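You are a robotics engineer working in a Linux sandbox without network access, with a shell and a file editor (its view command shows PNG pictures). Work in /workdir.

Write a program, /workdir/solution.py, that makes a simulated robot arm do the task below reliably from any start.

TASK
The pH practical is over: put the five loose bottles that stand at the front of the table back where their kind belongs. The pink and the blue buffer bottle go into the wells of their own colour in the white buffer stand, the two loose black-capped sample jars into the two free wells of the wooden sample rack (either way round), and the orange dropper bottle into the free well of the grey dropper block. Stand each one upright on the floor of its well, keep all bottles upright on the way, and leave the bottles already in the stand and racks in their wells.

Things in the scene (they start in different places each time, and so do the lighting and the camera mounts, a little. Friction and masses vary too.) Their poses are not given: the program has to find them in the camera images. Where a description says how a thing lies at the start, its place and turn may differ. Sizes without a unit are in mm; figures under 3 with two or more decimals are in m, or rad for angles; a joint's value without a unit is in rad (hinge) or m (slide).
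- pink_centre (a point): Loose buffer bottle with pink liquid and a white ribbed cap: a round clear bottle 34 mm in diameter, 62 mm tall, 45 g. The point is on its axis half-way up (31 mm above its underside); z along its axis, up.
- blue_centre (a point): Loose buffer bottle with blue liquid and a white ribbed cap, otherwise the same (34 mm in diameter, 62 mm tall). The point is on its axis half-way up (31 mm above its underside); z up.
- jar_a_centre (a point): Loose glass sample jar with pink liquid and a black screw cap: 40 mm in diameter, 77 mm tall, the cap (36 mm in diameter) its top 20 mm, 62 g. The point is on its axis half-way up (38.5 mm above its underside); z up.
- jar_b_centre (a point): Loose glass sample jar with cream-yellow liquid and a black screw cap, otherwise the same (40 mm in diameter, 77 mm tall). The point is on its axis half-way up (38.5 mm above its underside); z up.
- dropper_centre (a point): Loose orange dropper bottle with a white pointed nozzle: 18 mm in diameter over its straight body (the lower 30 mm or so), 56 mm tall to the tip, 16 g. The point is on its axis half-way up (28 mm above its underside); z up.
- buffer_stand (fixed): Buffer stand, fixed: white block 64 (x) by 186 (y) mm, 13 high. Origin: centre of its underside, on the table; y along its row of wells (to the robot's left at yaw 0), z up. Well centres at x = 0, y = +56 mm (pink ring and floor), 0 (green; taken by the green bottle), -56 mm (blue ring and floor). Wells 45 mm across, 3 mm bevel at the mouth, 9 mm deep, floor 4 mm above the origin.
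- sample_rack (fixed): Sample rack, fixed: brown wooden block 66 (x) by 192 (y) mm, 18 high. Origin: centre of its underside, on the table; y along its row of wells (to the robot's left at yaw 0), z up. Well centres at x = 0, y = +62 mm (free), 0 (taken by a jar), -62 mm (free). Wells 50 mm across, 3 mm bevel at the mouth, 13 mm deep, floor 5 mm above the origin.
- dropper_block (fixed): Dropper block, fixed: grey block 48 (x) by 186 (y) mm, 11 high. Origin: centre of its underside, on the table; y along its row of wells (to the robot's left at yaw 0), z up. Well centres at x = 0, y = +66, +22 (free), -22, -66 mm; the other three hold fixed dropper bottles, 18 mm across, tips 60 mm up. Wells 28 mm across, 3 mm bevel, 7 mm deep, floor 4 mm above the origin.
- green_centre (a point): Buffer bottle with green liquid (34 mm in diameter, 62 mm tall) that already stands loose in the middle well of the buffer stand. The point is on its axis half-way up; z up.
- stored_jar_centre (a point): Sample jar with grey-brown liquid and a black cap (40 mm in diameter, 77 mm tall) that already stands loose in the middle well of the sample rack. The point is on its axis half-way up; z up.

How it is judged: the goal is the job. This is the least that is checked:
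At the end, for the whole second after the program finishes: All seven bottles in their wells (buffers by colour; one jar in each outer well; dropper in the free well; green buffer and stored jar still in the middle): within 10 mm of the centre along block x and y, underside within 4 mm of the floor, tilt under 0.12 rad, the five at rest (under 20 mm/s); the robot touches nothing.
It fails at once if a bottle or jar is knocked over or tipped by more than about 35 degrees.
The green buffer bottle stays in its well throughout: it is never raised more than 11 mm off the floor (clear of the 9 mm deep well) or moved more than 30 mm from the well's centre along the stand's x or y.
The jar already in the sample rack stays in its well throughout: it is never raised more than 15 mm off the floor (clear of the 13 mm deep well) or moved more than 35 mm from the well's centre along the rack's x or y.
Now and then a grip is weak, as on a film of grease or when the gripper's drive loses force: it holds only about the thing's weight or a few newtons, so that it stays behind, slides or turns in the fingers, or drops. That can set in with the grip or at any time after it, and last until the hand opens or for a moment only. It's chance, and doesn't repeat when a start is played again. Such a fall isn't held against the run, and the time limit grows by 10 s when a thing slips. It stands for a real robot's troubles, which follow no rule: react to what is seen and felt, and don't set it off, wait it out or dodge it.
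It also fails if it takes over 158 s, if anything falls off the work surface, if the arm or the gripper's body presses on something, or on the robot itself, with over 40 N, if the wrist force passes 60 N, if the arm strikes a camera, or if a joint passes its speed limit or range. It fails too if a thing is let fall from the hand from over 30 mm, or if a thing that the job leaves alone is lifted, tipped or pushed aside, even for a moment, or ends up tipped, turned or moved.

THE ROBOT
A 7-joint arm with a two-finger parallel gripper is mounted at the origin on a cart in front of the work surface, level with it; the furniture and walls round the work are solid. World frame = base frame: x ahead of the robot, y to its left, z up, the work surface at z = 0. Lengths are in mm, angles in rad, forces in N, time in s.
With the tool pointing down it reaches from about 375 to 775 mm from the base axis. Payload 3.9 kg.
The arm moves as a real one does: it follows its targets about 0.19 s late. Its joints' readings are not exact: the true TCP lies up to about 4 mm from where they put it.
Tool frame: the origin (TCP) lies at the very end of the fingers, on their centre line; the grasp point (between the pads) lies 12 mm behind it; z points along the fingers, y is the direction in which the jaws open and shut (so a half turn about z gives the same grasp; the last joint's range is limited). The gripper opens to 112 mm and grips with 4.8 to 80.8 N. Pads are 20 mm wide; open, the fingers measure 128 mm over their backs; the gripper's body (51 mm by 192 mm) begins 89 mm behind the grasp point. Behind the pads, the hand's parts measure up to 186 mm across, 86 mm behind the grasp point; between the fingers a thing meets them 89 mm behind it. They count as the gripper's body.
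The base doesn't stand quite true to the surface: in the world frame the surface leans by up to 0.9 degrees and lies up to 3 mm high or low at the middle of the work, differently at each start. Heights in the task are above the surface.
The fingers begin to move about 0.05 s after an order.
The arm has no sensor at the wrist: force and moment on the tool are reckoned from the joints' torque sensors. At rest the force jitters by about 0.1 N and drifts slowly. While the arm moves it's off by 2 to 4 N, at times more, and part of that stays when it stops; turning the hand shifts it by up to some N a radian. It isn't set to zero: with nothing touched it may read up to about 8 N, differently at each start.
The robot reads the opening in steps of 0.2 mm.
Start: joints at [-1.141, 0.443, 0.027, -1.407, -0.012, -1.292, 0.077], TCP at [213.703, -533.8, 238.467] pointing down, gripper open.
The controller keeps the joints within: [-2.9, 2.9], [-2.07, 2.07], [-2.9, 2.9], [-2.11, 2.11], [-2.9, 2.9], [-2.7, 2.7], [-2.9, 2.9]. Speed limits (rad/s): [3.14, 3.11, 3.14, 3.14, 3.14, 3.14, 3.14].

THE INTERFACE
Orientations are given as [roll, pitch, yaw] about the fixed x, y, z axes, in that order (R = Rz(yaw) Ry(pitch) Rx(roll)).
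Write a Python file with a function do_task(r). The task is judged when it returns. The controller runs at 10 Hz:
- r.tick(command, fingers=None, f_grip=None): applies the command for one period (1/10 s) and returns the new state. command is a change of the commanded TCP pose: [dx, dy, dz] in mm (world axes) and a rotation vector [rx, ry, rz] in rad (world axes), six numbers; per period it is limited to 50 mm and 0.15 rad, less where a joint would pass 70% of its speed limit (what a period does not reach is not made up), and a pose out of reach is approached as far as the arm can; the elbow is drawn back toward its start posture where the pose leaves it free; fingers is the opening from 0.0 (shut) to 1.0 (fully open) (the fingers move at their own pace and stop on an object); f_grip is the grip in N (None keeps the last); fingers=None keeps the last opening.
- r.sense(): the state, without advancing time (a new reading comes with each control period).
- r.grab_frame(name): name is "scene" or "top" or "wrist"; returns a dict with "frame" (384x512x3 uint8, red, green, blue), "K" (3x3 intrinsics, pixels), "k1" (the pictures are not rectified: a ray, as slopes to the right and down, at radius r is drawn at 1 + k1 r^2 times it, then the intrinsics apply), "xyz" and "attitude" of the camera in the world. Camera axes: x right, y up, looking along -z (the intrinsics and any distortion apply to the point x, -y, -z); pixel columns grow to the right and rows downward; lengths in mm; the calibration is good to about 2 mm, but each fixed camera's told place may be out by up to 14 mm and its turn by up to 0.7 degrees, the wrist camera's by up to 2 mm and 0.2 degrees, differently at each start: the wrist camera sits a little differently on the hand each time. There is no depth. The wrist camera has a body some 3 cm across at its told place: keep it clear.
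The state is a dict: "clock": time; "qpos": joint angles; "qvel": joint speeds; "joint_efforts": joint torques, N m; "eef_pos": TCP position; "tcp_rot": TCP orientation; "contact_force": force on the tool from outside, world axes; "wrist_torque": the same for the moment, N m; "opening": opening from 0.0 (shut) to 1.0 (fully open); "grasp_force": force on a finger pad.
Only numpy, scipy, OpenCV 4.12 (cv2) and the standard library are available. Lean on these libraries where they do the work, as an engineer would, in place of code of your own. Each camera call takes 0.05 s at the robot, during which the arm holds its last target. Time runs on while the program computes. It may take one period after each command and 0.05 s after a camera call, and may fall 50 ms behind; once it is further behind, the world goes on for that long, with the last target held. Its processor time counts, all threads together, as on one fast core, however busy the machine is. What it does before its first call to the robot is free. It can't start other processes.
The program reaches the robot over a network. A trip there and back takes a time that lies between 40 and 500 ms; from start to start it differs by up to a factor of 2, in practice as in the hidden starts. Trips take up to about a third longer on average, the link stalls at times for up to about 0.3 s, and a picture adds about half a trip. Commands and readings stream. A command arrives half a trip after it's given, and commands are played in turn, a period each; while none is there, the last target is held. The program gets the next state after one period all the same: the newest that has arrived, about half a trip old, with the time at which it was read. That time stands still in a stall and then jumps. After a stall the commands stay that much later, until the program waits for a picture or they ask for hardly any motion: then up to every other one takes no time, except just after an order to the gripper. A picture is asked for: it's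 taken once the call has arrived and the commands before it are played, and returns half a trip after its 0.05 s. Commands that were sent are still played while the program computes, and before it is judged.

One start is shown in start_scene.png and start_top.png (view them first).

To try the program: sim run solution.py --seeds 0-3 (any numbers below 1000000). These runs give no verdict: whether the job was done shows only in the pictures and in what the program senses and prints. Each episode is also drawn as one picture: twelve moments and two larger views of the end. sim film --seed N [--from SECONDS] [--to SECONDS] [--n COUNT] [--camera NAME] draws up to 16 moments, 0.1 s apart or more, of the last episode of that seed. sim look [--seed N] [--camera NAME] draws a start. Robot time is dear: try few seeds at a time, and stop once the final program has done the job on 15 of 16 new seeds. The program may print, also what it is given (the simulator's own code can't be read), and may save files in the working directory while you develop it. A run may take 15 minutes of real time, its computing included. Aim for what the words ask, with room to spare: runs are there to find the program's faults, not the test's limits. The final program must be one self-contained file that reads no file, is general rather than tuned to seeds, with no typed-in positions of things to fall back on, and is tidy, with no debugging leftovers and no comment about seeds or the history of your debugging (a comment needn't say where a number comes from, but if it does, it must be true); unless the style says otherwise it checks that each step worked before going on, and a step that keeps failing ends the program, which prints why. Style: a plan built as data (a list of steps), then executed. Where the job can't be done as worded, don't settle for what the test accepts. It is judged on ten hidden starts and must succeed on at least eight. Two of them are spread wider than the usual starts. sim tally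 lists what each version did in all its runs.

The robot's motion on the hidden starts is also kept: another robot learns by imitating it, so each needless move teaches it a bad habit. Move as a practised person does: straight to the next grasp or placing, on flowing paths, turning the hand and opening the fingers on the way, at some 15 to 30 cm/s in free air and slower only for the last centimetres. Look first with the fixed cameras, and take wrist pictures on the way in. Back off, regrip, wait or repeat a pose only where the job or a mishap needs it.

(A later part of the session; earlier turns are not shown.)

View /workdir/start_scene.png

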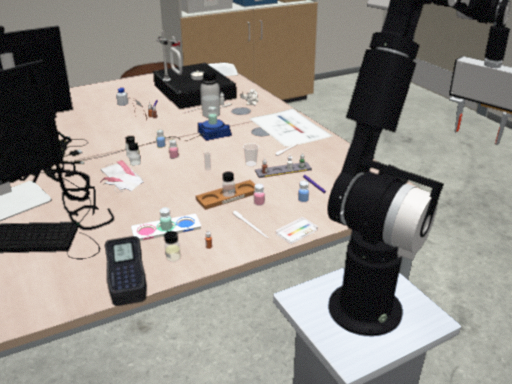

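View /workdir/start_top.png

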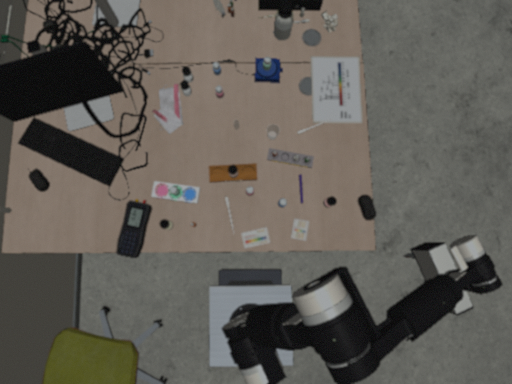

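```bash
cd /workdir/dev; python3 - <<'E'
s=open('part_vision.py').read()
def rep(a,b):
    global s
    assert s.count(a)==1,a
    s=s.replace(a,b)
rep("from scipy.spatial.transform import Rotation\n","from scipy.spatial import cKDTree\nfrom scipy.spatial.transform import Rotation\n")
rep("from dataclasses import dataclass, field\n","from dataclasses import dataclass, field\nfrom functools import partial\n")
rep("    taken: tuple            # y of those that hold a bottle from the start\n","    fixed: tuple            # y of those with a bottle fixed in them\n")
rep("(56, 0, -56), (0,), BUFFER","(56, 0, -56), (), BUFFER");rep("(62, 0, -62), (0,), JAR","(62, 0, -62), (), JAR")
rep('''    curves = [circle(0, z, radius, 2.5) for z, radius in shape.rims]
''','''    curves = [circle(0, z, radius, 2.5) for z, radius in shape.rims]
    if shape is JAR and eye[2] > shape.height:      # the near rim of its lid is black on black
        points, tangents = curves.pop()
        far = unit(points[:, :2]) @ eye[:2] < shape.cap_radius
        curves.append((points[far], tangents[far]))
''')
rep('''# ---------------------------------------------------------------- outlines
''','''def colour_cues(ratio):
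    """How dark, white, pink... colours are, from 0 to 1, given their ratio to the table's."""
    r, g, b = np.moveaxis(np.log(ratio).astype(np.float32), -1, 0)
    light = (r + g + b) / 3
    cues = {"dark": -light / 0.6,
            "white": np.minimum(g / 0.15, b / 0.22),
            "pink": np.minimum((r - g) / 0.25, (b - g + 0.1) / 0.1),
            "blue": (b - r) / 0.5,
            "green": np.minimum((g - r) / 0.2, (g - b + 0.05) / 0.05),
            "brown": (r - b) / 0.3,
            "other": np.sqrt((light / 0.12) ** 2 + ((r - b) / 0.08) ** 2 + ((r - g) / 0.06) ** 2) - 0.3}
    return {name: np.clip(cue, 0, 1) for name, cue in cues.items()}


# ---------------------------------------------------------------- outlines
''')
rep('''def bottle_outline(shape, eye):
    """Edge points and tangents of a bottle that show from `eye`, all in the bottle's frame."""
''','''def bottle_outline(shape, eye, origin=0.0):
    """Edge points and tangents of a bottle that show from `eye`.

    All are in the bottle's frame, which starts `origin` above its underside.
    """
    eye = eye + origin * UP
''')
rep("    return points[shown], tangents[shown]\n","    return points[shown] - origin * UP, tangents[shown]\n")
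rep("""    count: int              # visible outline points
""","""    count: int              # visible outline points
""")
rep('''        self.clear = np.zeros(self.image.shape[:2], np.uint8)
        self.clear[4:-4, 4:-4] = 1
        self._hide_box((-30, 26), (-110, 110), (-125, -106))
        for side in (-1, 1):
            inner = side * (opening / 2 - 1)
            self._hide_box((-11, 11), (inner, inner + side * 13), (-36, 2))
            self._hide_box((-11, 11), (inner, inner + side * 18), (-100, -34))
            self._hide_box((-11, 11), (inner, inner + side * 55), (-100, -67))
''','''        self.opening = opening
        self.clear = np.zeros(self.image.shape[:2], np.uint8)
        self.hide_hand()

    def hide_hand(self, between_fingers=False):
        """Start a new mask of what is in view; between the fingers, only their near faces hide."""
        self.clear[4:-4, 4:-4] = 1
        self._hide_box((-30, 26), (-110, 110), (-125, -106))
        across = (9 if between_fingers else -11, 11)
        for side in (-1, 1):
            inner = side * (self.opening / 2 - 1)
            self._hide_box(across, (inner, inner + side * 13), (-36, 2))
            self._hide_box(across, (inner, inner + side * 18), (-100, -34))
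            self._hide_box(across, (inner, inner + side * 55), (-100, -67))
''')
a=s.index("    def search(");b=s.index("    def _edges")
s=s[:a]+'''    def in_view(self, points):
        """Whether each of a 2-D array of points shows in the picture."""
        return sample(self.clear, self.project(points)) > 0

    def rank(self, outline, poses, shifts):
        """Each of `poses`, moved by the best of `shifts`; those lying best on edges come first.

        `shifts` is an array of world vectors, or a function that gives one for a pose.
        """
        directions = cv2.merge([*cv2.split(self.directions * self.clear[..., None]),
                                self.clear.astype(np.float32)])
        ranked = []
        for pose in poses:
            moves = shifts(pose) if callable(shifts) else shifts
            if len(moves):
                world, _, normals = self._draw(outline, pose)
                every = max(1, len(world) // 110)
                world, (nx, ny) = world[::every], normals[::every].T
                seen = sample(directions, self.project(world + moves[:, None]))
                agreement = seen[..., 0] @ (nx * nx - ny * ny) + seen[..., 1] @ (2 * nx * ny)
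                scores = agreement / (seen[..., 2].sum(1) + 0.3 * len(world))
                ranked.append((scores.max(), Pose(pose.p + moves[scores.argmax()], pose.R)))
        return [pose for _, pose in sorted(ranked, key=lambda item: -item[0])]

'''+s[b:]
rep("def refine(self, outline, pose, expected, spread):","def refine(self, outline, pose, expected, spread, axes=np.eye(3)):")
rep("three of turn, in world axes.","three of turn, along the columns of `axes`.")
rep("moves = [*(0.1 * np.eye(3)), *(np.cross(axis, world - pose.p) for axis in 0.001 * np.eye(3))]","moves = [*(0.1 * axes.T), *(np.cross(axis, world - pose.p) for axis in 0.001 * axes.T)]")
rep("astray = np.r_[pose.p - expected.p, Rotation.from_matrix(pose.R @ expected.R.T).as_rotvec()]","astray = np.r_[(pose.p - expected.p) @ axes, turn_between(expected.R, pose.R) @ axes]")
rep("pose = Pose(pose.p + change[:3], turn(change[3:]) @ pose.R)","pose = Pose(pose.p + axes @ change[:3], turn(axes @ change[3:]) @ pose.R)")
rep("def euler(angles):",'''def turn_between(start, end):
    """The rotation vector, in world axes, that takes one orientation to another."""
    return Rotation.from_matrix(end @ start.T).as_rotvec()


def euler(angles):''')
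a=s.index("    def liquid_colour");b=s.index("def shifts_within")
s=s[:a]+'''    def tints(self, shape, pose, shifts=np.zeros((1, 3))):
        """By colour, how much of it a jar's lid or another bottle's body shows, for each shift."""
        if shape is JAR:
            probes = np.array([[0, 0, 68], [8, 0, 68], [-8, 0, 68], [0, 8, 68], [0, -8, 68]])
        else:
            bottom, top, radius = shape.cylinders[0]
            near = unit(pose.local(self.pose.p) * [1, 1, 0])
            probes = [0.85 * radius * unit(near + k * np.cross(UP, near)) + z * UP
                      for k in (-1, 0, 1) for z in (bottom + 5, top - 2)]
        table = np.median(self.image[::6, ::6][self.clear[::6, ::6] > 0], axis=0)
        colours = sample(self.smooth, self.project(pose.apply(probes) + shifts[:, None]), cv2.BORDER_REPLICATE)
        return {name: cue.mean(1) for name, cue in colour_cues((colours + 1) / (table + 1)).items()}


'''+s[b:]
s=s.replace("    grid = np.array(list(itertools.product(axis, axis, [0.0])))\n","    grid = np.stack(np.meshgrid(axis, axis, [0.0]), -1).reshape(-1, 3)\n")
s=s.replace("def shifts_within(reach, step):\n",'def shifts_within(reach, step):\n    """A level grid of shifts of at most `reach`."""\n')
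open('part_vision.py','w').write(s)

s=open('part_top.py').read()
a=s.index("        r, g, b = np.moveaxis");b=s.index("        self.unclaimed = GRID_RADIUS")
s=s[:a]+'''        ratio = plan / np.maximum(basis @ weights, 1)
        self.cues = colour_cues(ratio)
        self.pinkness = np.log(ratio) @ [1.5, -1, -0.5]
'''+s[b:]
rep('"""(place, pinkness) of the `count` likeliest bottles of a shape, then of the runners-up."""','"""Places of up to `count` bottles of a shape, the pinkest first."""')
rep("len(found) < count + 2 and scores.max() > 0.03","len(found) < count and scores.max() > 0.08")
rep("""            if len(found) <= count:
                self.unclaimed &= distance > shape.radius + 20
        return found
""","""            self.unclaimed &= distance > shape.radius + 22
        return [place for place, _ in sorted(found, key=lambda item: -item[1])]
""")
a=s.index("    def clutter")
s=s[:a]+'''    def clutter(self):
        """(points, assumed height) of the things that have not been claimed."""
        covered = (self.cues["other"] > 0.9) & self.unclaimed
        bulky = cv2.morphologyEx(np.uint8(self.cues["dark"] > 0.7), cv2.MORPH_OPEN, np.ones((7, 7), np.uint8))
        kinds = ((covered, 12.0), (covered & (bulky > 0), 40.0), (covered & (GRID_RADIUS > 760), 80.0))
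        return [(GRID[::2, ::2][mask[::2, ::2]], height) for mask, height in kinds]
'''
open('part_top.py','w').write(s)

s=open('part_motion.py').read()
rep('''def pace(path, start_speed, end_speed, top_speed):
    """The time at which each point of an evenly spaced path is passed."""
''','''def pace(path, start_speed, end_speed, top_speed, gentle_start):
    """The time at which each point of an evenly spaced path is passed."""
''')
rep("    gain = 2 * ACC","    gentle = ds * np.arange(len(path)) < gentle_start\n    limit[gentle] = np.minimum(limit[gentle], GENTLE_SPEED ** 2)\n    gain = 2 * ACC")
rep("LOOK_SPEED = 70.0           # while passing the spot where a wrist picture is taken\n","GENTLE_SPEED = 70.0         # at lift-off, and at the spot where a wrist picture is taken\n")
rep("top_speed=FREE_SPEED,\n","top_speed=FREE_SPEED, gentle_start=0.0,\n")
rep("end_speed, top_speed)\n        clear","end_speed, top_speed, gentle_start)\n        clear")
rep("Rotation.from_matrix(pose.R @ self.target.R.T).as_rotvec()","turn_between(self.target.R, pose.R)")
rep("Rotation.from_matrix((start.R if R is None else R) @ start.R.T).as_rotvec()","turn_between(start.R, start.R if R is None else R)")
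rep("""            if opening is not None and u > 0:
""","""            if u > 0:
""")
a=s.index("    def arrive");b=s.index("    def look")
s=s[:a]+'''    def arrive(self, sideways=3.0, vertical=3.0):
        """Let the arm catch up with its target, and make up for what it has fallen short."""
        def there():
            error = self.pose.p - self.target.p
            return (np.hypot(*error[:2]) < sideways and abs(error[2]) < vertical
                    and np.linalg.norm(turn_between(self.pose.R, self.target.R)) < 0.04)

        if not self.wait_until(there):
            goal, self.target = self.target, self.pose
            self.move([goal.p], R=goal.R, top_speed=GENTLE_SPEED)
            if not self.wait_until(there):
                raise Mishap("the arm does not reach its target")

    def back_off(self):
        """Take the target back to the height at which the arm really is."""
        height = self.pose.p[2]
        while self.target.p[2] < height:
            self.step(Pose(at_height(self.target.p, min(height, self.target.p[2] + 25)), self.target.R))

'''+s[b:]
rep("def wait_until(self, condition, periods):","def wait_until(self, condition, periods=20):")
rep('''class Arm:''','''JOINT_AXES = np.array([[0, 0, 1], [0, 1, 0], [0, 0, 1], [0, -1, 0], [0, 0, 1], [0, -1, 0], [0, 0, 1]], float)
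JOINT_LIMITS = np.array([2.9, 2.07, 2.9, 2.11, 2.9, 2.7, 2.9])
# From each joint to the next, fitted to the robot's joint and TCP readings.
LINKS = np.array([[0, 76.4, 276.6], [0, 0, 465.6], [0, -68.7, 0], [0, 0, 386.9],
                  [0, -46.3, 0], [0, 0, 351.4], [0, 0, 0]])


def kinematics(joints):
    """The TCP pose and its Jacobian (rows of turn scaled by 300 mm)."""
    frame, origins, axes = Pose(np.zeros(3)), [], []
    for axis, rotation, link in zip(JOINT_AXES, turn(JOINT_AXES * joints[:, None]), LINKS):
        origins.append(frame.p)
        axes.append(frame.R @ axis)
        frame = frame @ Pose(rotation @ link, rotation)
    jacobian = np.c_[np.cross(axes, frame.p - np.array(origins)), 300 * np.array(axes)].T
    return Pose(frame.p, frame.R * [-1, -1, 1]), jacobian


def joints_after(joints, poses):
    """The joints after moving through `poses`, or None if that comes near a limit or singularity."""
    for goal in poses:
        start = kinematics(joints)[0]
        swing = turn_between(start.R, goal.R)
        for u in np.r_[np.linspace(0, 1, 15)[1:], 1]:
            pose, jacobian = kinematics(joints)
            error = np.r_[start.p + u * (goal.p - start.p) - pose.p,
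                          300 * turn_between(pose.R, turn(u * swing) @ start.R)]
            change, _, _, strengths = np.linalg.lstsq(jacobian, error, rcond=None)
            joints = joints + change
            if strengths[-1] < 40 or (np.abs(joints) > JOINT_LIMITS - 0.03).any():
                return None
    return joints


class Arm:''')
rep('''    def step(self''','''    @property
    def pad_force(self):
        return self.state["grasp_force"]

    def step(self''')
open('part_motion.py','w').write(s)
E
cat > part_task.py <<'E'


# ---------------------------------------------------------------- what is known of the table

TRAVEL_HEIGHT = 130.0       # of the fingertips, hand empty
SWING_HEIGHT = 170.0        # of the fingertips, while the hand tilts
SEARCH_HEIGHT = 300.0
TALLEST = 82.0              # a jar in its well
APPROACH_GAP = 14.0         # between each pad and the bottle on the way down
RELEASE_GAP = 4.5
GRIP_FORCE = 16.0
WEAK_GRIP = 12.0            # pad force, in weights of the bottle, too little for slippery pads
FALLEN = 0.15               # tilt from which a bottle has to be stood up first
MAX_TRIES = 4


@dataclass(eq=False)
class Holder:
    name: str
    shape: HolderShape
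    pose: Pose
    measured: bool = False      # by the wrist camera

    def well(self, y):
        return self.pose.apply([0, y, self.shape.floor])

    @property
    def edge_points(self):
        return self.pose.apply(holder_outline(self.shape, 1e4 * UP)[0])


@dataclass(eq=False)
class Bottle:
    name: str
    colour: str                 # the cue by which it is told from other things
    holder: Holder
    wells: tuple                # y of the wells it may go into
    pose: Pose                  # of its underside, where it was last seen
    stored_in: float = None     # y of the well it stands in
    in_hand: Pose = None        # its pose in the hand's frame while it is held
    measured: bool = False      # by the wrist camera
    lost: bool = False

    @property
    def shape(self):
        return self.holder.shape.bottle

    @property
    def outline(self):
        return partial(bottle_outline, self.shape)

    @property
    def middle(self):
        return self.pose.apply(self.shape.height / 2 * UP)


class Table:
    """The holders, the bottles, the clutter and the lie of the surface."""

    def __init__(self, view):
        self.holders = []
        for name, shape in HOLDERS.items():
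            pose = view.claim_holder(name)
            if pose is None:
                raise GiveUp(f"the {name} is not in the top picture")
            self.holders.append(Holder(name, shape, pose))
        stand, rack, block = self.holders
        self.bottles = [Bottle("green bottle", "green", stand, (0,), Pose(stand.well(0)), stored_in=0),
                        Bottle("stored jar", "dark", rack, (0,), Pose(rack.well(0)), stored_in=0)]
        for holder, kinds in ((rack, (("first jar", "dark", (62, -62)), ("second jar", "dark", (62, -62)))),
                              (stand, (("pink bottle", "pink", (56,)), ("blue bottle", "blue", (-56,)))),
                              (block, (("dropper", "brown", (22,)),))):
            places = view.claim_bottles(holder.shape.bottle, len(kinds))
            for (name, colour, wells), place in itertools.zip_longest(kinds, places):
                pose = Pose(holder.pose.p if place is None else place)
                self.bottles.append(Bottle(name, colour, holder, wells, pose, lost=place is None))
        self.clutter = view.clutter()
        self.levels = np.empty((0, 3))      # measured points of the surface
        self.fixes = 0                      # things measured by the wrist camera

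    def level(self, point):
        """Height of the surface under a point, and its uncertainty."""
        def terms(p):       # of a plane, each scaled by the size it may be expected to have
            return np.array([3.0, 0.009 * (p[0] - 550), 0.009 * p[1]])

        rows = np.array([terms(p) for p in self.levels]).reshape(-1, 3)
        covariance = np.linalg.inv(rows.T @ rows + np.eye(3))
        plane = covariance @ rows.T @ self.levels[:, 2]
        return terms(point) @ plane, np.sqrt(terms(point) @ covariance @ terms(point) + 1.0)

    def above(self, point, height):
        return at_height(point, self.level(point)[0] + height)

    def search_reach(self, thing):
        """How far a thing may be from where it is thought to be."""
        return 14 if thing.measured else 26 if self.fixes else 44

    def record(self, thing, pose):
        """Take over a wrist measurement; things known only from the top picture shift with it."""
        if not thing.measured:
            self.fixes += 1
            shift = (pose.p - thing.pose.p) * [1, 1, 0] / min(self.fixes, 2)
            for other in self.holders + self.bottles:
                if not other.measured:
                    other.pose = Pose(other.pose.p + shift, other.pose.R)
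            self.clutter = [(points + shift[:2], height) for points, height in self.clutter]
        thing.pose, thing.measured = pose, True
        for bottle in self.bottles:
            if bottle.holder is thing and bottle.stored_in is not None:
                bottle.pose, bottle.measured = Pose(thing.well(bottle.stored_in)), True

    def others(self, bottle):
        """(shape, pose) of all bottles but one, as far as their places are known."""
        known = [(other.shape, other.pose) for other in self.bottles if other is not bottle and not other.lost]
        return known + [(holder.shape.bottle, Pose(holder.well(y)))
                        for holder in self.holders for y in holder.shape.fixed]

    def free_wells(self, bottle):
        return [y for y in bottle.wells
                if not any(other.holder is bottle.holder and other.stored_in == y for other in self.bottles)]

    def well_holding(self, bottle, pose):
        """The free well of the bottle's in which it would stand properly at `pose`, if any."""
        for y in self.free_wells(bottle):
            error = pose.p - bottle.holder.well(y)
            if np.hypot(*error[:2]) < 8 and abs(error[2]) < 6 and pose.tilt < 0.11:
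                return y
        return None


class Obstacles:
    """Tells how much room the hand has among the things on the table."""

    def __init__(self, table):
        self.table = table
        solids = table.clutter + [(holder.edge_points[:, :2], holder.shape.height) for holder in table.holders]
        self.solids = [(cKDTree(points), height) for points, height in solids if len(points)]

    def room(self, hands, spheres, bottles):
        """For each hand pose, the least gap between its (x, y, z, radius) spheres and anything.

        Low things are allowed closer than `bottles`: gaps to them count 10 mm larger.
        """
        centres, radii = np.array([hand.apply(spheres[:, :3]) for hand in hands]), spheres[:, 3]
        xy, z = centres[..., :2], centres[..., 2]
        level = self.table.level(centres[:, 0].mean(0))[0]
        gaps = [np.hypot(tree.query(xy, distance_upper_bound=100)[0], np.maximum(z - level - height, 0)) + 10
                for tree, height in self.solids]
        for shape, pose in bottles:
            for point in pose.apply(np.outer([0.25, 0.8], shape.height * UP)):
                gaps.append(np.hypot(np.maximum(np.linalg.norm(xy - point[:2], axis=-1) - shape.radius, 0),
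                                     np.maximum(z - point[2] - shape.radius, 0)))
        return (np.min(gaps, axis=0) - radii).min(1)


def finger_spheres(half_opening):
    return np.array([(x, side * (half_opening + radius), z, radius) for x in (-5, 5) for side in (-1, 1)
                     for z, radius in ((-5, 5), (-30, 5.5), (-55, 7))])


def hand_spheres(half_opening):
    """Fingers, gripper body, wrist camera and wrist."""
    body = [(0, y, z, 34) for y in (-70, -25, 25, 70) for z in (-128, -170)]
    return np.vstack([finger_spheres(half_opening), body, (69, 0, -190, 28), (0, 0, -230, 55), (0, 0, -300, 60)])


# ---------------------------------------------------------------- the plan

@dataclass(frozen=True)
class Step:
    action: str                 # a method of Worker
    bottle: Bottle
    well: float = None          # y of the well in the bottle's holder
    yaw: float = None           # of the hand, pointing down
    hand: Pose = None           # where it does not point down


HAND_YAWS = np.arange(-2.6, 2.61, 0.1)


def best_order(table, start):
    """(bottle, well) pairs in the order that needs the least travel."""
    choices = [[(bottle, y) for y in table.free_wells(bottle)]
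               for bottle in table.bottles if bottle.stored_in is None]
    spots = {job: (complex(*job[0].pose.p[:2]), complex(*job[0].holder.well(job[1])[:2]))
             for choice in choices for job in choice}
    start = complex(*start[:2])

    def travel(order):
        first = order[0][0]
        route = [start] + [spot for job in order for spot in spots[job]]
        at_hand = first.in_hand is not None or abs(route[1] - start) < 40
        # The dropper is gripped close to the table, so it waits until the table's height is known.
        blind = first.shape is DROPPER and not len(table.levels)
        return sum(abs(b - a) for a, b in zip(route, route[1:])) + 1e3 * blind - 1e4 * at_hand

    return min((order for jobs in itertools.product(*choices)
                if len({(bottle.holder, y) for bottle, y in jobs}) == len(jobs)
                for order in itertools.permutations(jobs)), key=travel)


def holder_in_view(holder, well, heading):
    """For each hand yaw, roughly what share of a holder shows past the fingers on the way in."""
    offsets = (holder.edge_points - well + 22 * heading)[:, :2]
    cos, sin = np.cos(HAND_YAWS)[:, None], np.sin(HAND_YAWS)[:, None]
    ahead, aside = cos * offsets[:, 0] + sin * offsets[:, 1], np.abs(cos * offsets[:, 1] - sin * offsets[:, 0])
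    return (ahead > np.interp(aside, [25, 45, 65, 80], [5, -20, -20, -55])).mean(1)


def yaw_costs(table, order):
    """For each grasp and each placing in turn, how badly each hand yaw suits it."""
    obstacles, standing = Obstacles(table), table.others(None)

    def cost(bottle, base, gap):
        hands = [Pose(base + bottle.shape.grip_height * UP, hand_down(yaw)) for yaw in HAND_YAWS]
        room = obstacles.room(hands, finger_spheres(bottle.shape.radius + gap), standing)
        twisted = np.abs(HAND_YAWS - np.arctan2(base[1], base[0])) > 2.2
        return 0.02 * np.maximum(17 - room, 0) ** 2 + 100 * twisted

    for bottle, y in order:
        standing = [item for item in standing if item[1] is not bottle.pose]
        yield cost(bottle, table.above(bottle.pose.p, 0), APPROACH_GAP)
        well = table.above(bottle.holder.well(y), bottle.holder.shape.floor)
        shown = holder_in_view(bottle.holder, well, unit((well - bottle.pose.p) * [1, 1, 0]))
        yield cost(bottle, well, RELEASE_GAP) + 10 * np.maximum(0.4 - shown, 0)
        standing.append((bottle.shape, Pose(well)))


def best_yaws(costs, start):
    """One hand yaw for each stop, with little turning between them (dynamic programming)."""
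    def effort(angle):
        return 0.4 * np.abs(angle) + 0.4 * angle ** 2

    total, routes = effort(HAND_YAWS - start) + costs[0], [[yaw] for yaw in HAND_YAWS]
    for cost in costs[1:]:
        options = total + effort(HAND_YAWS[:, None] - HAND_YAWS)
        total = options.min(1) + cost
        routes = [routes[k] + [yaw] for k, yaw in zip(options.argmin(1), HAND_YAWS)]
    return routes[total.argmin()]


def tidying_steps(table, hand):
    order = best_order(table, hand.p)
    yaws = best_yaws(list(yaw_costs(table, order)), hand.yaw)
    steps = []
    for (bottle, well), grasp_yaw, place_yaw in zip(order, yaws[::2], yaws[1::2]):
        if bottle.in_hand is None:
            steps += [Step("approach", bottle, yaw=grasp_yaw), Step("grasp", bottle)]
        steps += [Step("carry", bottle, well, place_yaw), Step("set_down", bottle, well),
                  Step("release", bottle, well)]
    return steps


def fallen_grasps(table, bottle):
    """(hand pose, its lean) for ways to take a fallen bottle, leaning towards its cap."""
    pose, shape = bottle.pose, bottle.shape
    capwards = unit(pose.R[:, 2] * [1, 1, 0])
    centre = pose.apply((shape.grip_height - 4) * UP)
    for lean in np.unique(np.minimum([0.8, 0.62, 0.0], pose.tilt)):
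        along = -np.cos(lean) * UP - np.sin(lean) * capwards
        tip = centre + 7 * along
        tip[2] = max(tip[2], table.above(tip, 3 + 10 * np.sin(lean))[2])
        for jaws in (np.cross(UP, capwards), np.cross(capwards, UP)):
            yield Pose(tip, np.c_[np.cross(jaws, along), jaws, along]), lean


def put_downs(table, obstacles, bottle, grasp, upright):
    """Hand poses, best first, that leave a bottle on free table: upright, or else lying crosswise."""
    shape, others = bottle.shape, table.others(bottle)
    spots = np.array([[r * np.cos(a), r * np.sin(a), 0] for r in range(470, 660, 30) for a in np.arange(-0.7, 0.71, 0.07)])
    room = obstacles.room([Pose(table.above(spot, 0)) for spot in spots], np.array([[0, 0, 0, shape.radius]]), others)
    merit = np.minimum(room, 60) - 0.05 * np.linalg.norm(spots - bottle.pose.p, axis=1)
    hand_on_bottle = bottle.pose.inverse() @ grasp
    hands = []
    for spot in spots[np.argsort(-merit)[:24]]:
        if upright:
            rests = [Pose(table.above(spot, 0), turn(a * UP)) for a in np.arange(16) * np.pi / 8]
        else:
            crosswise = [turn(side * np.pi / 2 * unit(spot)) for side in (-1, 1)]
            rests = [Pose(table.above(spot, shape.radius) - R[:, 2] * shape.height / 2, R @ turn(a * UP))
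                     for R in crosswise for a in np.arange(32) * np.pi / 16]
        options = [rest @ hand_on_bottle for rest in rests]
        hands += options if upright else sorted(options, key=lambda hand: hand.R[2, 2])[:2]
    room = obstacles.room(hands, hand_spheres(shape.radius + APPROACH_GAP), others)
    effort = [0.03 * np.linalg.norm(hand.p - grasp.p) + 8 * np.linalg.norm(turn_between(grasp.R, hand.R)) for hand in hands]
    return [hands[k] for k in np.argsort(effort - np.minimum(room, 35)) if room[k] > 14]


def rescue_steps(table, bottle, joints):
    """Stand a fallen bottle on free table, or first lay it where that can be done."""
    obstacles = Obstacles(table)
    grasps = list(fallen_grasps(table, bottle))
    rooms = obstacles.room([hand for hand, _ in grasps], hand_spheres(bottle.shape.radius + 8), table.others(bottle))
    merits = [min(room, 12) + 8 * lean - np.linalg.norm(turn_between(kinematics(joints)[0].R, hand.R))
              for (hand, lean), room in zip(grasps, rooms)]

    def raised(hand):
        return Pose(table.above(hand.p, SWING_HEIGHT), hand.R)

    for k in np.argsort(merits)[::-1]:
        grasp, lean = grasps[k]
        holding = joints_after(joints, [raised(grasp), grasp]) if rooms[k] > 0 else None
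        if holding is not None:
            for hand in put_downs(table, obstacles, bottle, grasp, bottle.pose.tilt - lean < 1.05)[:60]:
                if joints_after(holding, [raised(grasp), raised(hand), hand]) is not None:
                    return [Step("seize", bottle, hand=grasp), Step("put_down", bottle, hand=hand)]
    raise GiveUp(f"the {bottle.name} has fallen where the hand cannot take it")


def make_plan(table, arm):
    """The steps that finish the job, or those that must come first after a mishap."""
    if not any(bottle.in_hand for bottle in table.bottles):
        for bottle in table.bottles:
            if bottle.lost:
                return [Step("find", bottle)]
        for bottle in table.bottles:
            if bottle.stored_in is None and bottle.pose.tilt > FALLEN:
                return rescue_steps(table, bottle, np.array(arm.state["qpos"]))
    return tidying_steps(table, arm.target)


# ---------------------------------------------------------------- measuring with the wrist camera

def fit_standing(view, table, bottle):
    """The bottle upright on the table near where it is thought to be."""
    level, doubt = table.level(bottle.pose.p)
    expected = Pose(at_height(bottle.pose.p, level if table.fixes == 0 or bottle.pose.p[2] < level + 8 else bottle.pose.p[2]))
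    rough = view.rank(bottle.outline, [expected], shifts_within(table.search_reach(bottle), 2.0))[0]
    return view.refine(bottle.outline, rough, expected, [50, 50, doubt / 2, 0.003, 0.003, 0.001])


def fit_in_well(view, bottle, well):
    expected = Pose(bottle.holder.well(well))
    rough = view.rank(bottle.outline, [expected], shifts_within(7, 1.0))[0]
    return view.refine(bottle.outline, rough, expected, [10, 10, 2, 0.015, 0.015, 0.001])


def fit_held(view, bottle, doubt):
    """The held bottle: where it was gripped (its height known to `doubt`), or else slid and turned."""
    shape, axes = bottle.shape, view.hand.R
    expected = view.hand @ bottle.in_hand
    sight = expected.apply(0.8 * shape.height * UP) - view.pose.p
    sight /= sight @ axes[:, 2]
    aside = shifts_within(3, 1.0) @ axes.T
    shifts = np.vstack([aside + depth * sight for depth in np.linspace(-2, 2, 5) * doubt])
    rough = view.rank(bottle.outline, [expected], shifts)[0]
    unmoved = view.refine(bottle.outline, rough, expected, [5, 5, doubt, 0.01, 0.01, 0.001], axes)
    if unmoved.support > 0.62 and abs((unmoved.pose.p - expected.p) @ axes[:, 0]) < 1.2 + 0.6 * doubt:
        return unmoved
    pivot = view.hand.apply([0, 0, -6])
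    options = []
    for origin in np.arange(shape.grip_height, shape.height, 8.0):      # the part now between the pads
        outline = partial(bottle_outline, shape, origin=origin)
        poses = [Pose(pivot, turn(a * axes[:, 1]) @ expected.R) for a in np.arange(-0.56, 0.57, 0.08)]
        rough = view.rank(outline, poses, np.array(list(itertools.product((-1, 1), (-1.5, 0, 1.5), (-2, 2)))) @ axes.T)[0]
        fit = view.refine(outline, rough, Pose(pivot, rough.R), [1.5, 3, 6, 0.01, 0.1, 0.001], axes)
        fit.pose = fit.pose @ Pose(-origin * UP)
        options.append(fit)
    slipped = max(options, key=lambda fit: fit.support)
    return slipped if slipped.support > unmoved.support + 0.05 else unmoved


def fit_holder(view, table, holder, held):
    view.hide_hand()
    view.hide_bottle(held.shape, view.hand @ held.in_hand, 2)
    outline = partial(holder_outline, holder.shape)
    level, doubt = table.level(holder.pose.p)
    expected = Pose(at_height(holder.pose.p, level), turn(holder.pose.yaw * UP))
    poses = [Pose(expected.p, turn(a * UP) @ expected.R) for a in ([0] if holder.measured else [-0.04, 0, 0.04])]
    rough = view.rank(outline, poses, shifts_within(table.search_reach(holder), 2.0))[0]
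    for shape, pose in table.others(held):
        if np.linalg.norm(pose.p - holder.pose.p) < 150:
            view.hide_bottle(shape, rough @ holder.pose.inverse() @ pose, 3)
    return view.refine(outline, rough, expected, [50, 50, doubt, 0.006, 0.006, 0.05])


def fit_anywhere(view, table, bottle, place, reach, step):
    """A bottle standing, leaning or lying within `reach` of a place; None if it is not there."""
    shape, half = bottle.shape, bottle.shape.height / 2
    for other, pose in table.others(bottle):
        view.hide_bottle(other, pose, 2)
    outline = partial(bottle_outline, shape, origin=half)
    poses = [Pose(table.above(place, half + raised)) for raised in (0, bottle.holder.shape.floor, 14)]
    for tilt, raised, count in ((0.35, 8, 8), (0.8, 6, 12), (1.25, 2, 18), (np.pi / 2, 0, 30)):
        height = half * np.cos(tilt) + shape.radius * np.sin(tilt) + raised
        poses += [Pose(table.above(place, height), euler([0, tilt, a])) for a in np.arange(count) * 2 * np.pi / count]
    shifts = shifts_within(reach, step)
    shifts = shifts[np.linalg.norm((place + shifts)[:, :2], axis=1) < 800]
    shifts = shifts[view.in_view((table.above(place, half) + shifts)[None])[0]]
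    if not len(shifts):
        return None

    def coloured(pose, shifts=shifts):
        return shifts[view.tints(shape, pose @ Pose(-half * UP), shifts)[bottle.colour] > (0.8 if shape is JAR else 0.3)]

    fits = []
    for rough in view.rank(outline, poses, coloured)[:8]:
        sway = 0.02 if rough.tilt < 0.1 or rough.tilt > 1.5 else 0.15
        heading = euler([0, 0, rough.yaw])
        fit = view.refine(outline, rough, rough, [20, 20, 2 if sway < 0.1 else 5, 0.02 if rough.tilt < 0.1 else 0.2, sway, 0.2], heading)
        fit.pose = fit.pose @ Pose(-half * UP)
        fits.append(fit)
    best = max(fits, key=lambda fit: fit.support * min(fit.count / 60, 1), default=None)
    return best if best and best.support > 0.5 else None


# ---------------------------------------------------------------- the steps

class Worker:
    """Carries out steps. Each checks its own result and raises Mishap if it has not worked."""

    def __init__(self, arm, table):
        self.arm, self.table = arm, table

    def _travel(self, goal, height, R, opening=None, look=True, gentle_start=0.0, watch=None):
        """Rise and cross to `goal` at `height`; with `look`, ease off just short of it for a picture."""
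        arm, table = self.arm, self.table
        here, goal = arm.target.p, table.above(goal, height)
        heading = unit((goal - here) * [1, 1, 0])
        distance = (goal - here) @ heading
        clear = table.above(here, min(height, TRAVEL_HEIGHT))
        points, blends = ([clear], [42]) if here[2] < clear[2] - 15 and distance > 1 else ([], [])
        closest = np.clip(-here @ heading, 0, distance)
        middle = here + closest * heading
        if 60 < closest < distance - 60 and np.hypot(*middle[:2]) < INNER_RADIUS:
            points.append(at_height(unit(middle[:2]) * (INNER_RADIUS + 20), goal[2]))
            blends.append(200)
        passing = look and distance > 90
        if passing:
            points.append(goal - 45 * heading)
            blends.append(35)
            goal = goal - (8 + 8 * heading @ R[:, 0]) * heading - 8 * UP
        arm.move(points + [goal], blends, R, GENTLE_SPEED if passing else 0.0, gentle_start=gentle_start,
                 clear_height=clear[2] - 35, opening=opening, watch=watch)

    def _descend(self, goal, lined_up_at, R=None, end_speed=0.0, opening=None, watch=None):
        """Get over `goal` by the height `lined_up_at`, then go straight down to it."""
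        arm = self.arm
        corner = at_height(goal, max(min(lined_up_at, arm.target.p[2]), goal[2] + 0.5))
        baseline = arm.lift_force

        def guard():
            if arm.lift_force - baseline > 12:
                arm.back_off()
                raise Mishap("the hand ran into something on the way down")
            if watch:
                watch()

        arm.move([corner, goal], [14], R, end_speed, top_speed=190, opening=opening, watch=guard)

    def _lower(self, bottle, goal, R, lined_up_at, spare):
        """Lower the held bottle, which should stand with the TCP at `goal`, until it is felt to.

        Returns how far above `goal` it stopped; it goes on for at most `spare` below it.
        """
        arm = self.arm
        self._descend(goal + 3.5 * UP, lined_up_at, R, 20, watch=partial(self._check_hold, bottle))
        LOG("creep", goal)
        baseline = arm.lift_force

        def touching():
            self._check_hold(bottle)
            return arm.lift_force - baseline > 4.5

        for depth in goal[2] - np.arange(1.0, spare + 0.1, 2.0):
            while arm.target.p[2] > depth and not touching():
                arm.step(Pose(at_height(goal, max(arm.target.p[2] - 1.3, depth)), R))
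            arm.wait_until(lambda: touching() or arm.pose.p[2] < arm.target.p[2] + 1.5, 8)
            if touching() or abs(arm.pad_force - GRIP_FORCE) > 4:       # a weak grip passes on no force
                break
        LOG("down", arm.pose.p - goal, arm.target.p - goal, arm.lift_force - baseline)
        return arm.pose.p[2] - goal[2]

    def _close(self, bottle):
        """Close the fingers and check the width and the force of the grip."""
        arm, shape = self.arm, bottle.shape
        arm.step(opening=0.0, grip=GRIP_FORCE)

        def holding():
            return arm.pad_force > WEAK_GRIP * shape.weight and -5 < arm.opening - 2 * shape.radius < 3

        if not arm.wait_until(holding, 15):
            report = f"the fingers stopped at {arm.opening:.0f} mm with {arm.pad_force:.0f} N"
            self._open(bottle, APPROACH_GAP)
            raise Mishap(report)
        bottle.in_hand = arm.pose.inverse() @ bottle.pose
        bottle.in_hand.p[1] = 0.0
        LOG("grasp", bottle.name, arm.opening, bottle.in_hand.p, arm.pose.p - arm.target.p)

    def _open(self, bottle, gap):
        arm = self.arm
        arm.step(opening=2 * (bottle.shape.radius + gap))
        bottle.in_hand = None
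        if not arm.wait_until(lambda: arm.opening > 2 * bottle.shape.radius + gap):
            raise GiveUp("the fingers do not open")

    def _check_hold(self, bottle):
        arm = self.arm
        if arm.opening < 2 * bottle.shape.cap_radius - 5:
            bottle.in_hand = None
            left_behind = np.hypot(*(arm.pose.p - bottle.pose.p)[:2]) < 15 and bottle.pose.tilt < FALLEN
            if not left_behind:
                bottle.pose, bottle.lost = Pose(at_height(arm.pose.p, 0)), True
            raise Mishap("it slipped out of the fingers")

    def _watch_lift(self, bottle, start):
        """While lifting from `start`: if the grip goes weak at lift-off, put the bottle back."""
        arm = self.arm
        self._check_hold(bottle)
        just_lifted = np.linalg.norm(arm.target.p - start) < 25 and start[2] < self.table.above(start, 50)[2]
        if just_lifted and arm.pad_force < WEAK_GRIP * bottle.shape.weight:
            arm.speed = 0.0
            arm.move([start])
            arm.step()
            arm.arrive(vertical=2.0)
            self._open(bottle, APPROACH_GAP)
            raise Mishap("the grip went weak, so it was put back")

    def approach(self, step):
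        """Go over the bottle and measure where it stands."""
        arm, table, bottle = self.arm, self.table, step.bottle
        opening = 2 * (bottle.shape.radius + APPROACH_GAP)
        offset = arm.target.p - bottle.pose.p
        between_fingers = np.hypot(*offset[:2]) < 6 and offset[2] < 45 and arm.opening > 2 * bottle.shape.radius
        if not between_fingers:
            self._travel(bottle.pose.p, TRAVEL_HEIGHT, hand_down(step.yaw),
                         opening if table.fixes else None)
        view = arm.look()
        view.hide_hand(between_fingers)
        fit = fit_standing(view, table, bottle)
        tints = view.tints(bottle.shape, fit.pose)
        LOG("approach", bottle.name, bottle.pose.p, {k: round(float(v[0]), 2) for k, v in tints.items()}, view=view, fit=fit, shape=bottle.shape)
        kin = [other for other in table.bottles if other.shape is bottle.shape and other.stored_in is None]
        seen = max([bottle] + kin, key=lambda other: tints[other.colour][0])
        if fit.support < 0.5 or fit.count < 40 or tints[seen.colour][0] < 0.15:
            bottle.lost = True
            raise Mishap("it is not seen where it was expected")
        table.record(bottle, Pose(fit.pose.p))
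        if seen is not bottle:
            bottle.pose, bottle.measured, seen.pose, seen.measured = seen.pose, seen.measured, bottle.pose, True
            raise Mishap(f"this is the {seen.name}")

    def grasp(self, step):
        """Go down round the bottle and close on its body."""
        base, shape = step.bottle.pose.p, step.bottle.shape
        self._descend(base + shape.grip_height * UP, base[2] + shape.height + 25,
                      opening=2 * (shape.radius + APPROACH_GAP))
        self.arm.arrive(vertical=8.0)
        self._close(step.bottle)

    def _carry_height(self, bottle, goal):
        """Fingertip height at which the held bottle clears what stands near its way."""
        here = self.arm.target.p[:2]
        way = np.linspace(here, goal[:2], 30)
        tops = [shape.height + 5 for shape, pose in self.table.others(bottle)
                if np.linalg.norm(way - pose.p[:2], axis=1).min() < 110]
        return max(tops + [60]) + 32 + bottle.in_hand.p[2]

    def carry(self, step):
        """Take the bottle over its well; measure the holder and how the bottle sits in the hand."""
        arm, table, bottle, holder = self.arm, self.table, step.bottle, step.bottle.holder
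        well, R = holder.well(step.well), hand_down(step.yaw)
        height = self._carry_height(bottle, well)
        self._travel(well, height, R, gentle_start=8.0, watch=partial(self._watch_lift, bottle, arm.target.p))
        for second_look in (False, True):
            if second_look:
                self._travel(holder.pose.p - 55 * R[:, 0], height + 25, R, look=False,
                             watch=partial(self._check_hold, bottle))
            view = arm.look()
            self._check_hold(bottle)
            view.hide_hand(between_fingers=True)
            held = fit_held(view, bottle, table.level(bottle.pose.p)[1])
            LOG("held", bottle.name, bottle.in_hand.p, (view.hand.inverse() @ held.pose).p, view=view, fit=held, shape=bottle.shape)
            if held.support > 0.45:
                bottle.in_hand = view.hand.inverse() @ held.pose
            fit = fit_holder(view, table, holder, bottle)
            LOG("holder", holder.name, table.above(holder.pose.p, 0), view=view, fit=fit, shape=holder.shape)
            if fit.support > 0.62 and fit.count > 70:
                table.record(holder, fit.pose)
                table.levels = np.vstack([table.levels, fit.pose.p])
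                return
        raise Mishap(f"the {holder.name} is not seen where it was expected")

    def set_down(self, step):
        """Lower the bottle into the well, turning the hand if the bottle has turned in it."""
        arm, bottle = self.arm, step.bottle
        R = arm.target.R
        axis = R @ bottle.in_hand.R[:, 2]
        if axis[2] < np.cos(0.06):
            R = turn(unit(np.cross(axis, UP)) * np.arccos(axis[2])) @ R
            arm.move([arm.target.p], R=R, watch=partial(self._check_hold, bottle))
        goal = bottle.holder.well(step.well) - R @ bottle.in_hand.p
        early = self._lower(bottle, goal, R, goal[2] + bottle.shape.height + 10, 5.0)
        if early > bottle.holder.shape.height - bottle.holder.shape.floor - 1:
            arm.back_off()
            raise Mishap(f"it met something {early:.0f} mm above the floor of its well")

    def release(self, step):
        """Open the fingers and see that the bottle stands in its well."""
        bottle = step.bottle
        self._open(bottle, RELEASE_GAP)
        view = self.arm.look()
        view.hide_hand(between_fingers=True)
        fit = fit_in_well(view, bottle, step.well)
        LOG("stands", bottle.name, fit.pose.p - bottle.holder.well(step.well), view=view, fit=fit, shape=bottle.shape)
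        bottle.pose = Pose(bottle.holder.well(step.well))
        if fit.support < 0.45 or self.table.well_holding(bottle, fit.pose) != step.well:
            bottle.lost = True
            raise Mishap("it is not seen to stand in its well")
        bottle.stored_in = step.well

    def _look_down_on(self, place, height):
        """A picture from rest, with a place in the middle of the view and the fingers out of it."""
        arm = self.arm
        bearing = np.arctan2(place[1], place[0])
        yaw = arm.target.yaw if arm.target.tilt > 3.0 else bearing
        R = hand_down(np.clip(yaw, bearing - 1.8, bearing + 1.8))
        spot = at_height(place, 0) - 20 * R[:, 0]
        spot *= np.clip(np.linalg.norm(spot), INNER_RADIUS, 720) / np.linalg.norm(spot)
        self._travel(spot, height, R, FULL_OPENING, look=False)
        arm.arrive(10, 10)
        return arm.look()

    def _check_stored(self, view):
        """A falling bottle may have struck others: those missing from their wells count as lost."""
        for bottle in self.table.bottles:
            ends = bottle.pose.apply(np.outer([0, 1], bottle.shape.height * UP))
            if bottle.stored_in is not None and view.in_view(ends[None]).all():
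                reach = self.table.search_reach(bottle.holder)
                rough = view.rank(bottle.outline, [bottle.pose], shifts_within(reach, 2.0))[0]
                fit = view.refine(bottle.outline, rough, bottle.pose, [20, 20, 3, 0.02, 0.02, 0.001])
                LOG("stored", bottle.name, view=view, fit=fit, shape=bottle.shape)
                if fit.support < 0.4:
                    bottle.stored_in, bottle.lost = None, True

    def find(self, step):
        """Search from high up, first where the bottle was last known to be; then measure it closely."""
        table, bottle = self.table, step.bottle
        sweep = [np.array([560 * np.cos(a), 560 * np.sin(a), 0]) for a in (-0.55, 0, 0.55)]
        for place in [bottle.pose.p] + sorted(sweep, key=lambda spot: np.linalg.norm(spot - bottle.pose.p)):
            view = self._look_down_on(place, SEARCH_HEIGHT)
            self._check_stored(view)
            fit = fit_anywhere(view, table, bottle, place, 300, 4.0)
            LOG("far", bottle.name, view=view, fit=fit, shape=bottle.shape)
            if fit and self._examine(bottle, fit.pose.apply(bottle.shape.height / 2 * UP)):
                return
        raise Mishap("it is nowhere to be seen")

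    def _examine(self, bottle, place):
        """Measure from close by how a bottle stands or lies; False if it is not there."""
        view = self._look_down_on(place, TRAVEL_HEIGHT + 10)
        fit = fit_anywhere(view, self.table, bottle, place, 45, 2.0)
        LOG("near", bottle.name, view=view, fit=fit, shape=bottle.shape)
        if fit:
            bottle.pose = fit.pose if fit.pose.tilt > FALLEN else Pose(fit.pose.p)
            bottle.stored_in = self.table.well_holding(bottle, fit.pose)
            bottle.measured, bottle.lost = True, False
        return fit is not None

    def seize(self, step):
        """Grasp a fallen bottle across its body."""
        arm, bottle = self.arm, step.bottle
        bottle.lost = True          # should this fail, it is looked at afresh
        self._travel(step.hand.p, SWING_HEIGHT, step.hand.R, 2 * (bottle.shape.radius + 8), look=False)
        arm.arrive(5, 10)
        self._descend(step.hand.p, arm.target.p[2])
        arm.arrive(2, 2)
        self._close(bottle)

    def put_down(self, step):
        """Turn the seized bottle in the air, put it on the table and see how it rests."""
        arm, bottle = self.arm, step.bottle
        rest = step.hand @ bottle.in_hand
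        try:
            start = arm.target.p
            arm.move([self.table.above(start, SWING_HEIGHT - 40)], gentle_start=8.0,
                     watch=partial(self._watch_lift, bottle, start))
            self._travel(step.hand.p, SWING_HEIGHT, step.hand.R, look=False, watch=partial(self._check_hold, bottle))
            arm.arrive(5, 10)
            bottle.pose = rest
            self._lower(bottle, step.hand.p + 2 * UP, step.hand.R, arm.target.p[2], 9.0)
        finally:
            if bottle.in_hand is not None:
                self._open(bottle, APPROACH_GAP)
        arm.move([self.table.above(arm.target.p, SWING_HEIGHT - 30)])
        if not self._examine(bottle, bottle.middle):
            raise Mishap("it is not seen where it was put")

    def withdraw(self):
        """Lift the empty hand clear of everything."""
        arm = self.arm
        clear = self.table.above(arm.target.p, TALLEST + 30)
        if arm.target.p[2] < clear[2] and not any(bottle.in_hand for bottle in self.table.bottles):
            arm.move([clear])
            arm.wait_until(lambda: arm.pose.p[2] > clear[2] - 20)


def execute(arm, table):
    """Plan and carry out steps until every bottle is stored."""
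    worker, failures, rescues = Worker(arm, table), Counter(), Counter()
    try:
        while any(bottle.stored_in is None for bottle in table.bottles):
            for step in make_plan(table, arm):
                rescues[step.bottle] += step.action == "seize"
                if rescues[step.bottle] > MAX_TRIES + 1:
                    raise GiveUp(f"the {step.bottle.name} keeps falling over")
                try:
                    getattr(worker, step.action)(step)
                except Mishap as mishap:
                    report = f"{step.action} ({step.bottle.name}): {mishap}"
                    failures[step.action, step.bottle] += 1
                    if failures[step.action, step.bottle] >= MAX_TRIES:
                        raise GiveUp(f"{report}; this step has failed {MAX_TRIES} times") from mishap
                    print(report)
                    arm.speed = 0.0
                    break
    finally:
        worker.withdraw()


def do_task(r):
    try:
        arm = Arm(r)
        execute(arm, Table(TopView(r.grab_frame("top"))))
    except GiveUp as reason:
        print(f"Stopped: {reason}.")
    else:
        print("All bottles stand in their wells.")
E
sh build.sh; cat > t2.py <<'E'
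from show import *
import time
LOG=lambda*a,**k:0
D=load('data/drop0.pkl');s=D['s0'];mount=Pose(s['eef_pos'],euler(s['tcp_rot'])).inverse()@Camera(D['shots'][0][1]).pose
T=Table(TopView(D['shots'][1][1]));T.levels=np.array([[697,-135,3.2],[710,112,5],[547,380,7.2]])
for b in T.bottles: b.lost=b.stored_in is None
ims=[]
for e in D['events']:
    if e['tag']!='probe':continue
    sh=D['shots'][e['shot']];v=WristView(sh[1],mount,sh[2]['opening']*112);b=[b for b in T.bottles if b.name.startswith(e['a'][0])][0]
    t=time.process_time();near=v.hand.p[2]<150;f=fit_anywhere(v,T,b,e['a'][1],*((160,2.5) if near else (300,4)));t=time.process_time()-t
    im=v.image[:310,:,::-1].astype(np.uint8).copy();ims.append(im)
    if f:
        print(b.name,v.hand.p[2].round(),f.pose.p,'tilt %.2f head %.2f sup %.2f n %d t %.2f'%(f.pose.tilt,np.arctan2(*f.pose.R[1::-1,2]),f.support,f.count,t),end=' ')
        for u in v._draw(b.outline,f.pose)[1]: cv2.circle(im,tuple(u.round().astype(int).tolist()),0,(0,255,0),-1)
        b.pose=f.pose;t=time.process_time()
        try: st=rescue_steps(T,b,sh[2]['qpos']);print([(x.hand.p,x.hand.R[:,2].round(2).tolist()) for x in st],round(time.process_time()-t,2))
        except GiveUp as g: print(g)
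    else: print(b.name,None,t)
ims+=[ims[0]*0]*(-len(ims)%3);cv2.imwrite('/tmp/a.png',np.vstack([np.hstack(ims[i:i+3]) for i in range(0,len(ims),3)]))
E
OMP_NUM_THREADS=1 python3 t2.py
```

View /tmp/a.png

```text
blue bottle 130.0 [ 533.8 -216.9   20.3] tilt 0.38 head -1.70 sup 0.80 n 65 t 0.77 [(array([ 533.3, -220.9,   30.5]), [0.05, 0.37, -0.93]), (array([ 538.7, -240.6,   13. ]), [-0.0, -0.0, -1.0])] 0.06
blue bottle 199.0 [ 534.6 -224.6   19. ] tilt 0.28 head -1.75 sup 0.70 n 115 t 0.67 [(array([ 534. , -227.6,   29.6]), [0.05, 0.27, -0.96]), (array([ 538.7, -240.6,   13. ]), [-0.0, -0.0, -1.0])] 0.06
pink bottle 130.0 [704.3 -67.   19.5] tilt 1.55 head -1.76 sup 0.52 n 110 t 0.70 [(array([701.7, -80.7,  14.2]), [0.11, 0.57, -0.81]), (array([590.2, -46.6,  17.4]), [0.24, -0.76, -0.6])] 0.06
pink bottle None 0.5462233700000003
first jar 132.0 [525.9 133.1  24.9] tilt 1.59 head -1.38 sup 0.60 n 81 t 0.92 [(array([529.8, 112.5,  19.5]), [-0.13, 0.7, -0.7]), (array([518.8, 105.5,  25.8]), [0.07, -0.71, -0.7])] 0.06
first jar 198.0 [712.1  41.6  29.5] tilt 0.34 head -2.90 sup 0.78 n 101 t 0.66 [(array([705.9,  40.1,  47.4]), [0.32, 0.08, -0.94]), (array([618.5,  43.4,  23.3]), [-0.0, -0.0, -1.0])] 0.06
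first jar 330.0 [435.9  96.7   3.6] tilt 0.03 head -0.83 sup 0.87 n 107 t 0.94 [(array([436.3,  96.3,  22.6]), [-0.02, 0.02, -1.0]), (array([459.7,  98. ,  23.6]), [0.0, -0.0, -1.0])] 0.06
second jar 132.0 [445.   79.7  24.4] tilt 1.56 head 1.76 sup 0.73 n 173 t 0.77 [(array([441.2, 100.3,  19.8]), [0.13, -0.71, -0.7]), (array([457.8, 102.4,  25.5]), [-0.27, 0.63, -0.72])] 0.06
second jar 198.0 [445.3  79.8  24.9] tilt 1.59 head 1.76 sup 0.76 n 173 t 0.87 [(array([441.4, 100.4,  19.6]), [0.13, -0.7, -0.7]), (array([457.9, 102.6,  25.6]), [-0.26, 0.66, -0.71])] 0.06
second jar 329.0 [445.4  79.8  25.2] tilt 1.60 head 1.76 sup 0.72 n 173 t 1.27 [(array([441.4, 100.4,  19.7]), [0.14, -0.7, -0.7]), (array([457.9, 102.7,  25.7]), [-0.25, 0.67, -0.7])] 0.06
dropper 131.0 [352.7 261.7  14.8] tilt 1.56 head 0.64 sup 0.63 n 126 t 0.58 [(array([358.3, 265.8,  15.9]), [-0.58, -0.43, -0.7]), (array([380.1, 275.9,  12.8]), [-0.25, 0.65, -0.72])] 0.2
dropper 198.0 [385.5 276.3   9.9] tilt 0.01 head -2.53 sup 0.58 n 99 t 0.43 [(array([385.4, 276.2,  14.9]), [0.01, 0.01, -1.0]), (array([379.8, 276.9,  10.8]), [0.0, 0.0, -1.0])] 0.06
dropper 329.0 [543.4 450.8   6. ] tilt 0.01 head 0.30 sup 0.96 n 56 t 0.62 the dropper has fallen where the hand cannot take it
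```

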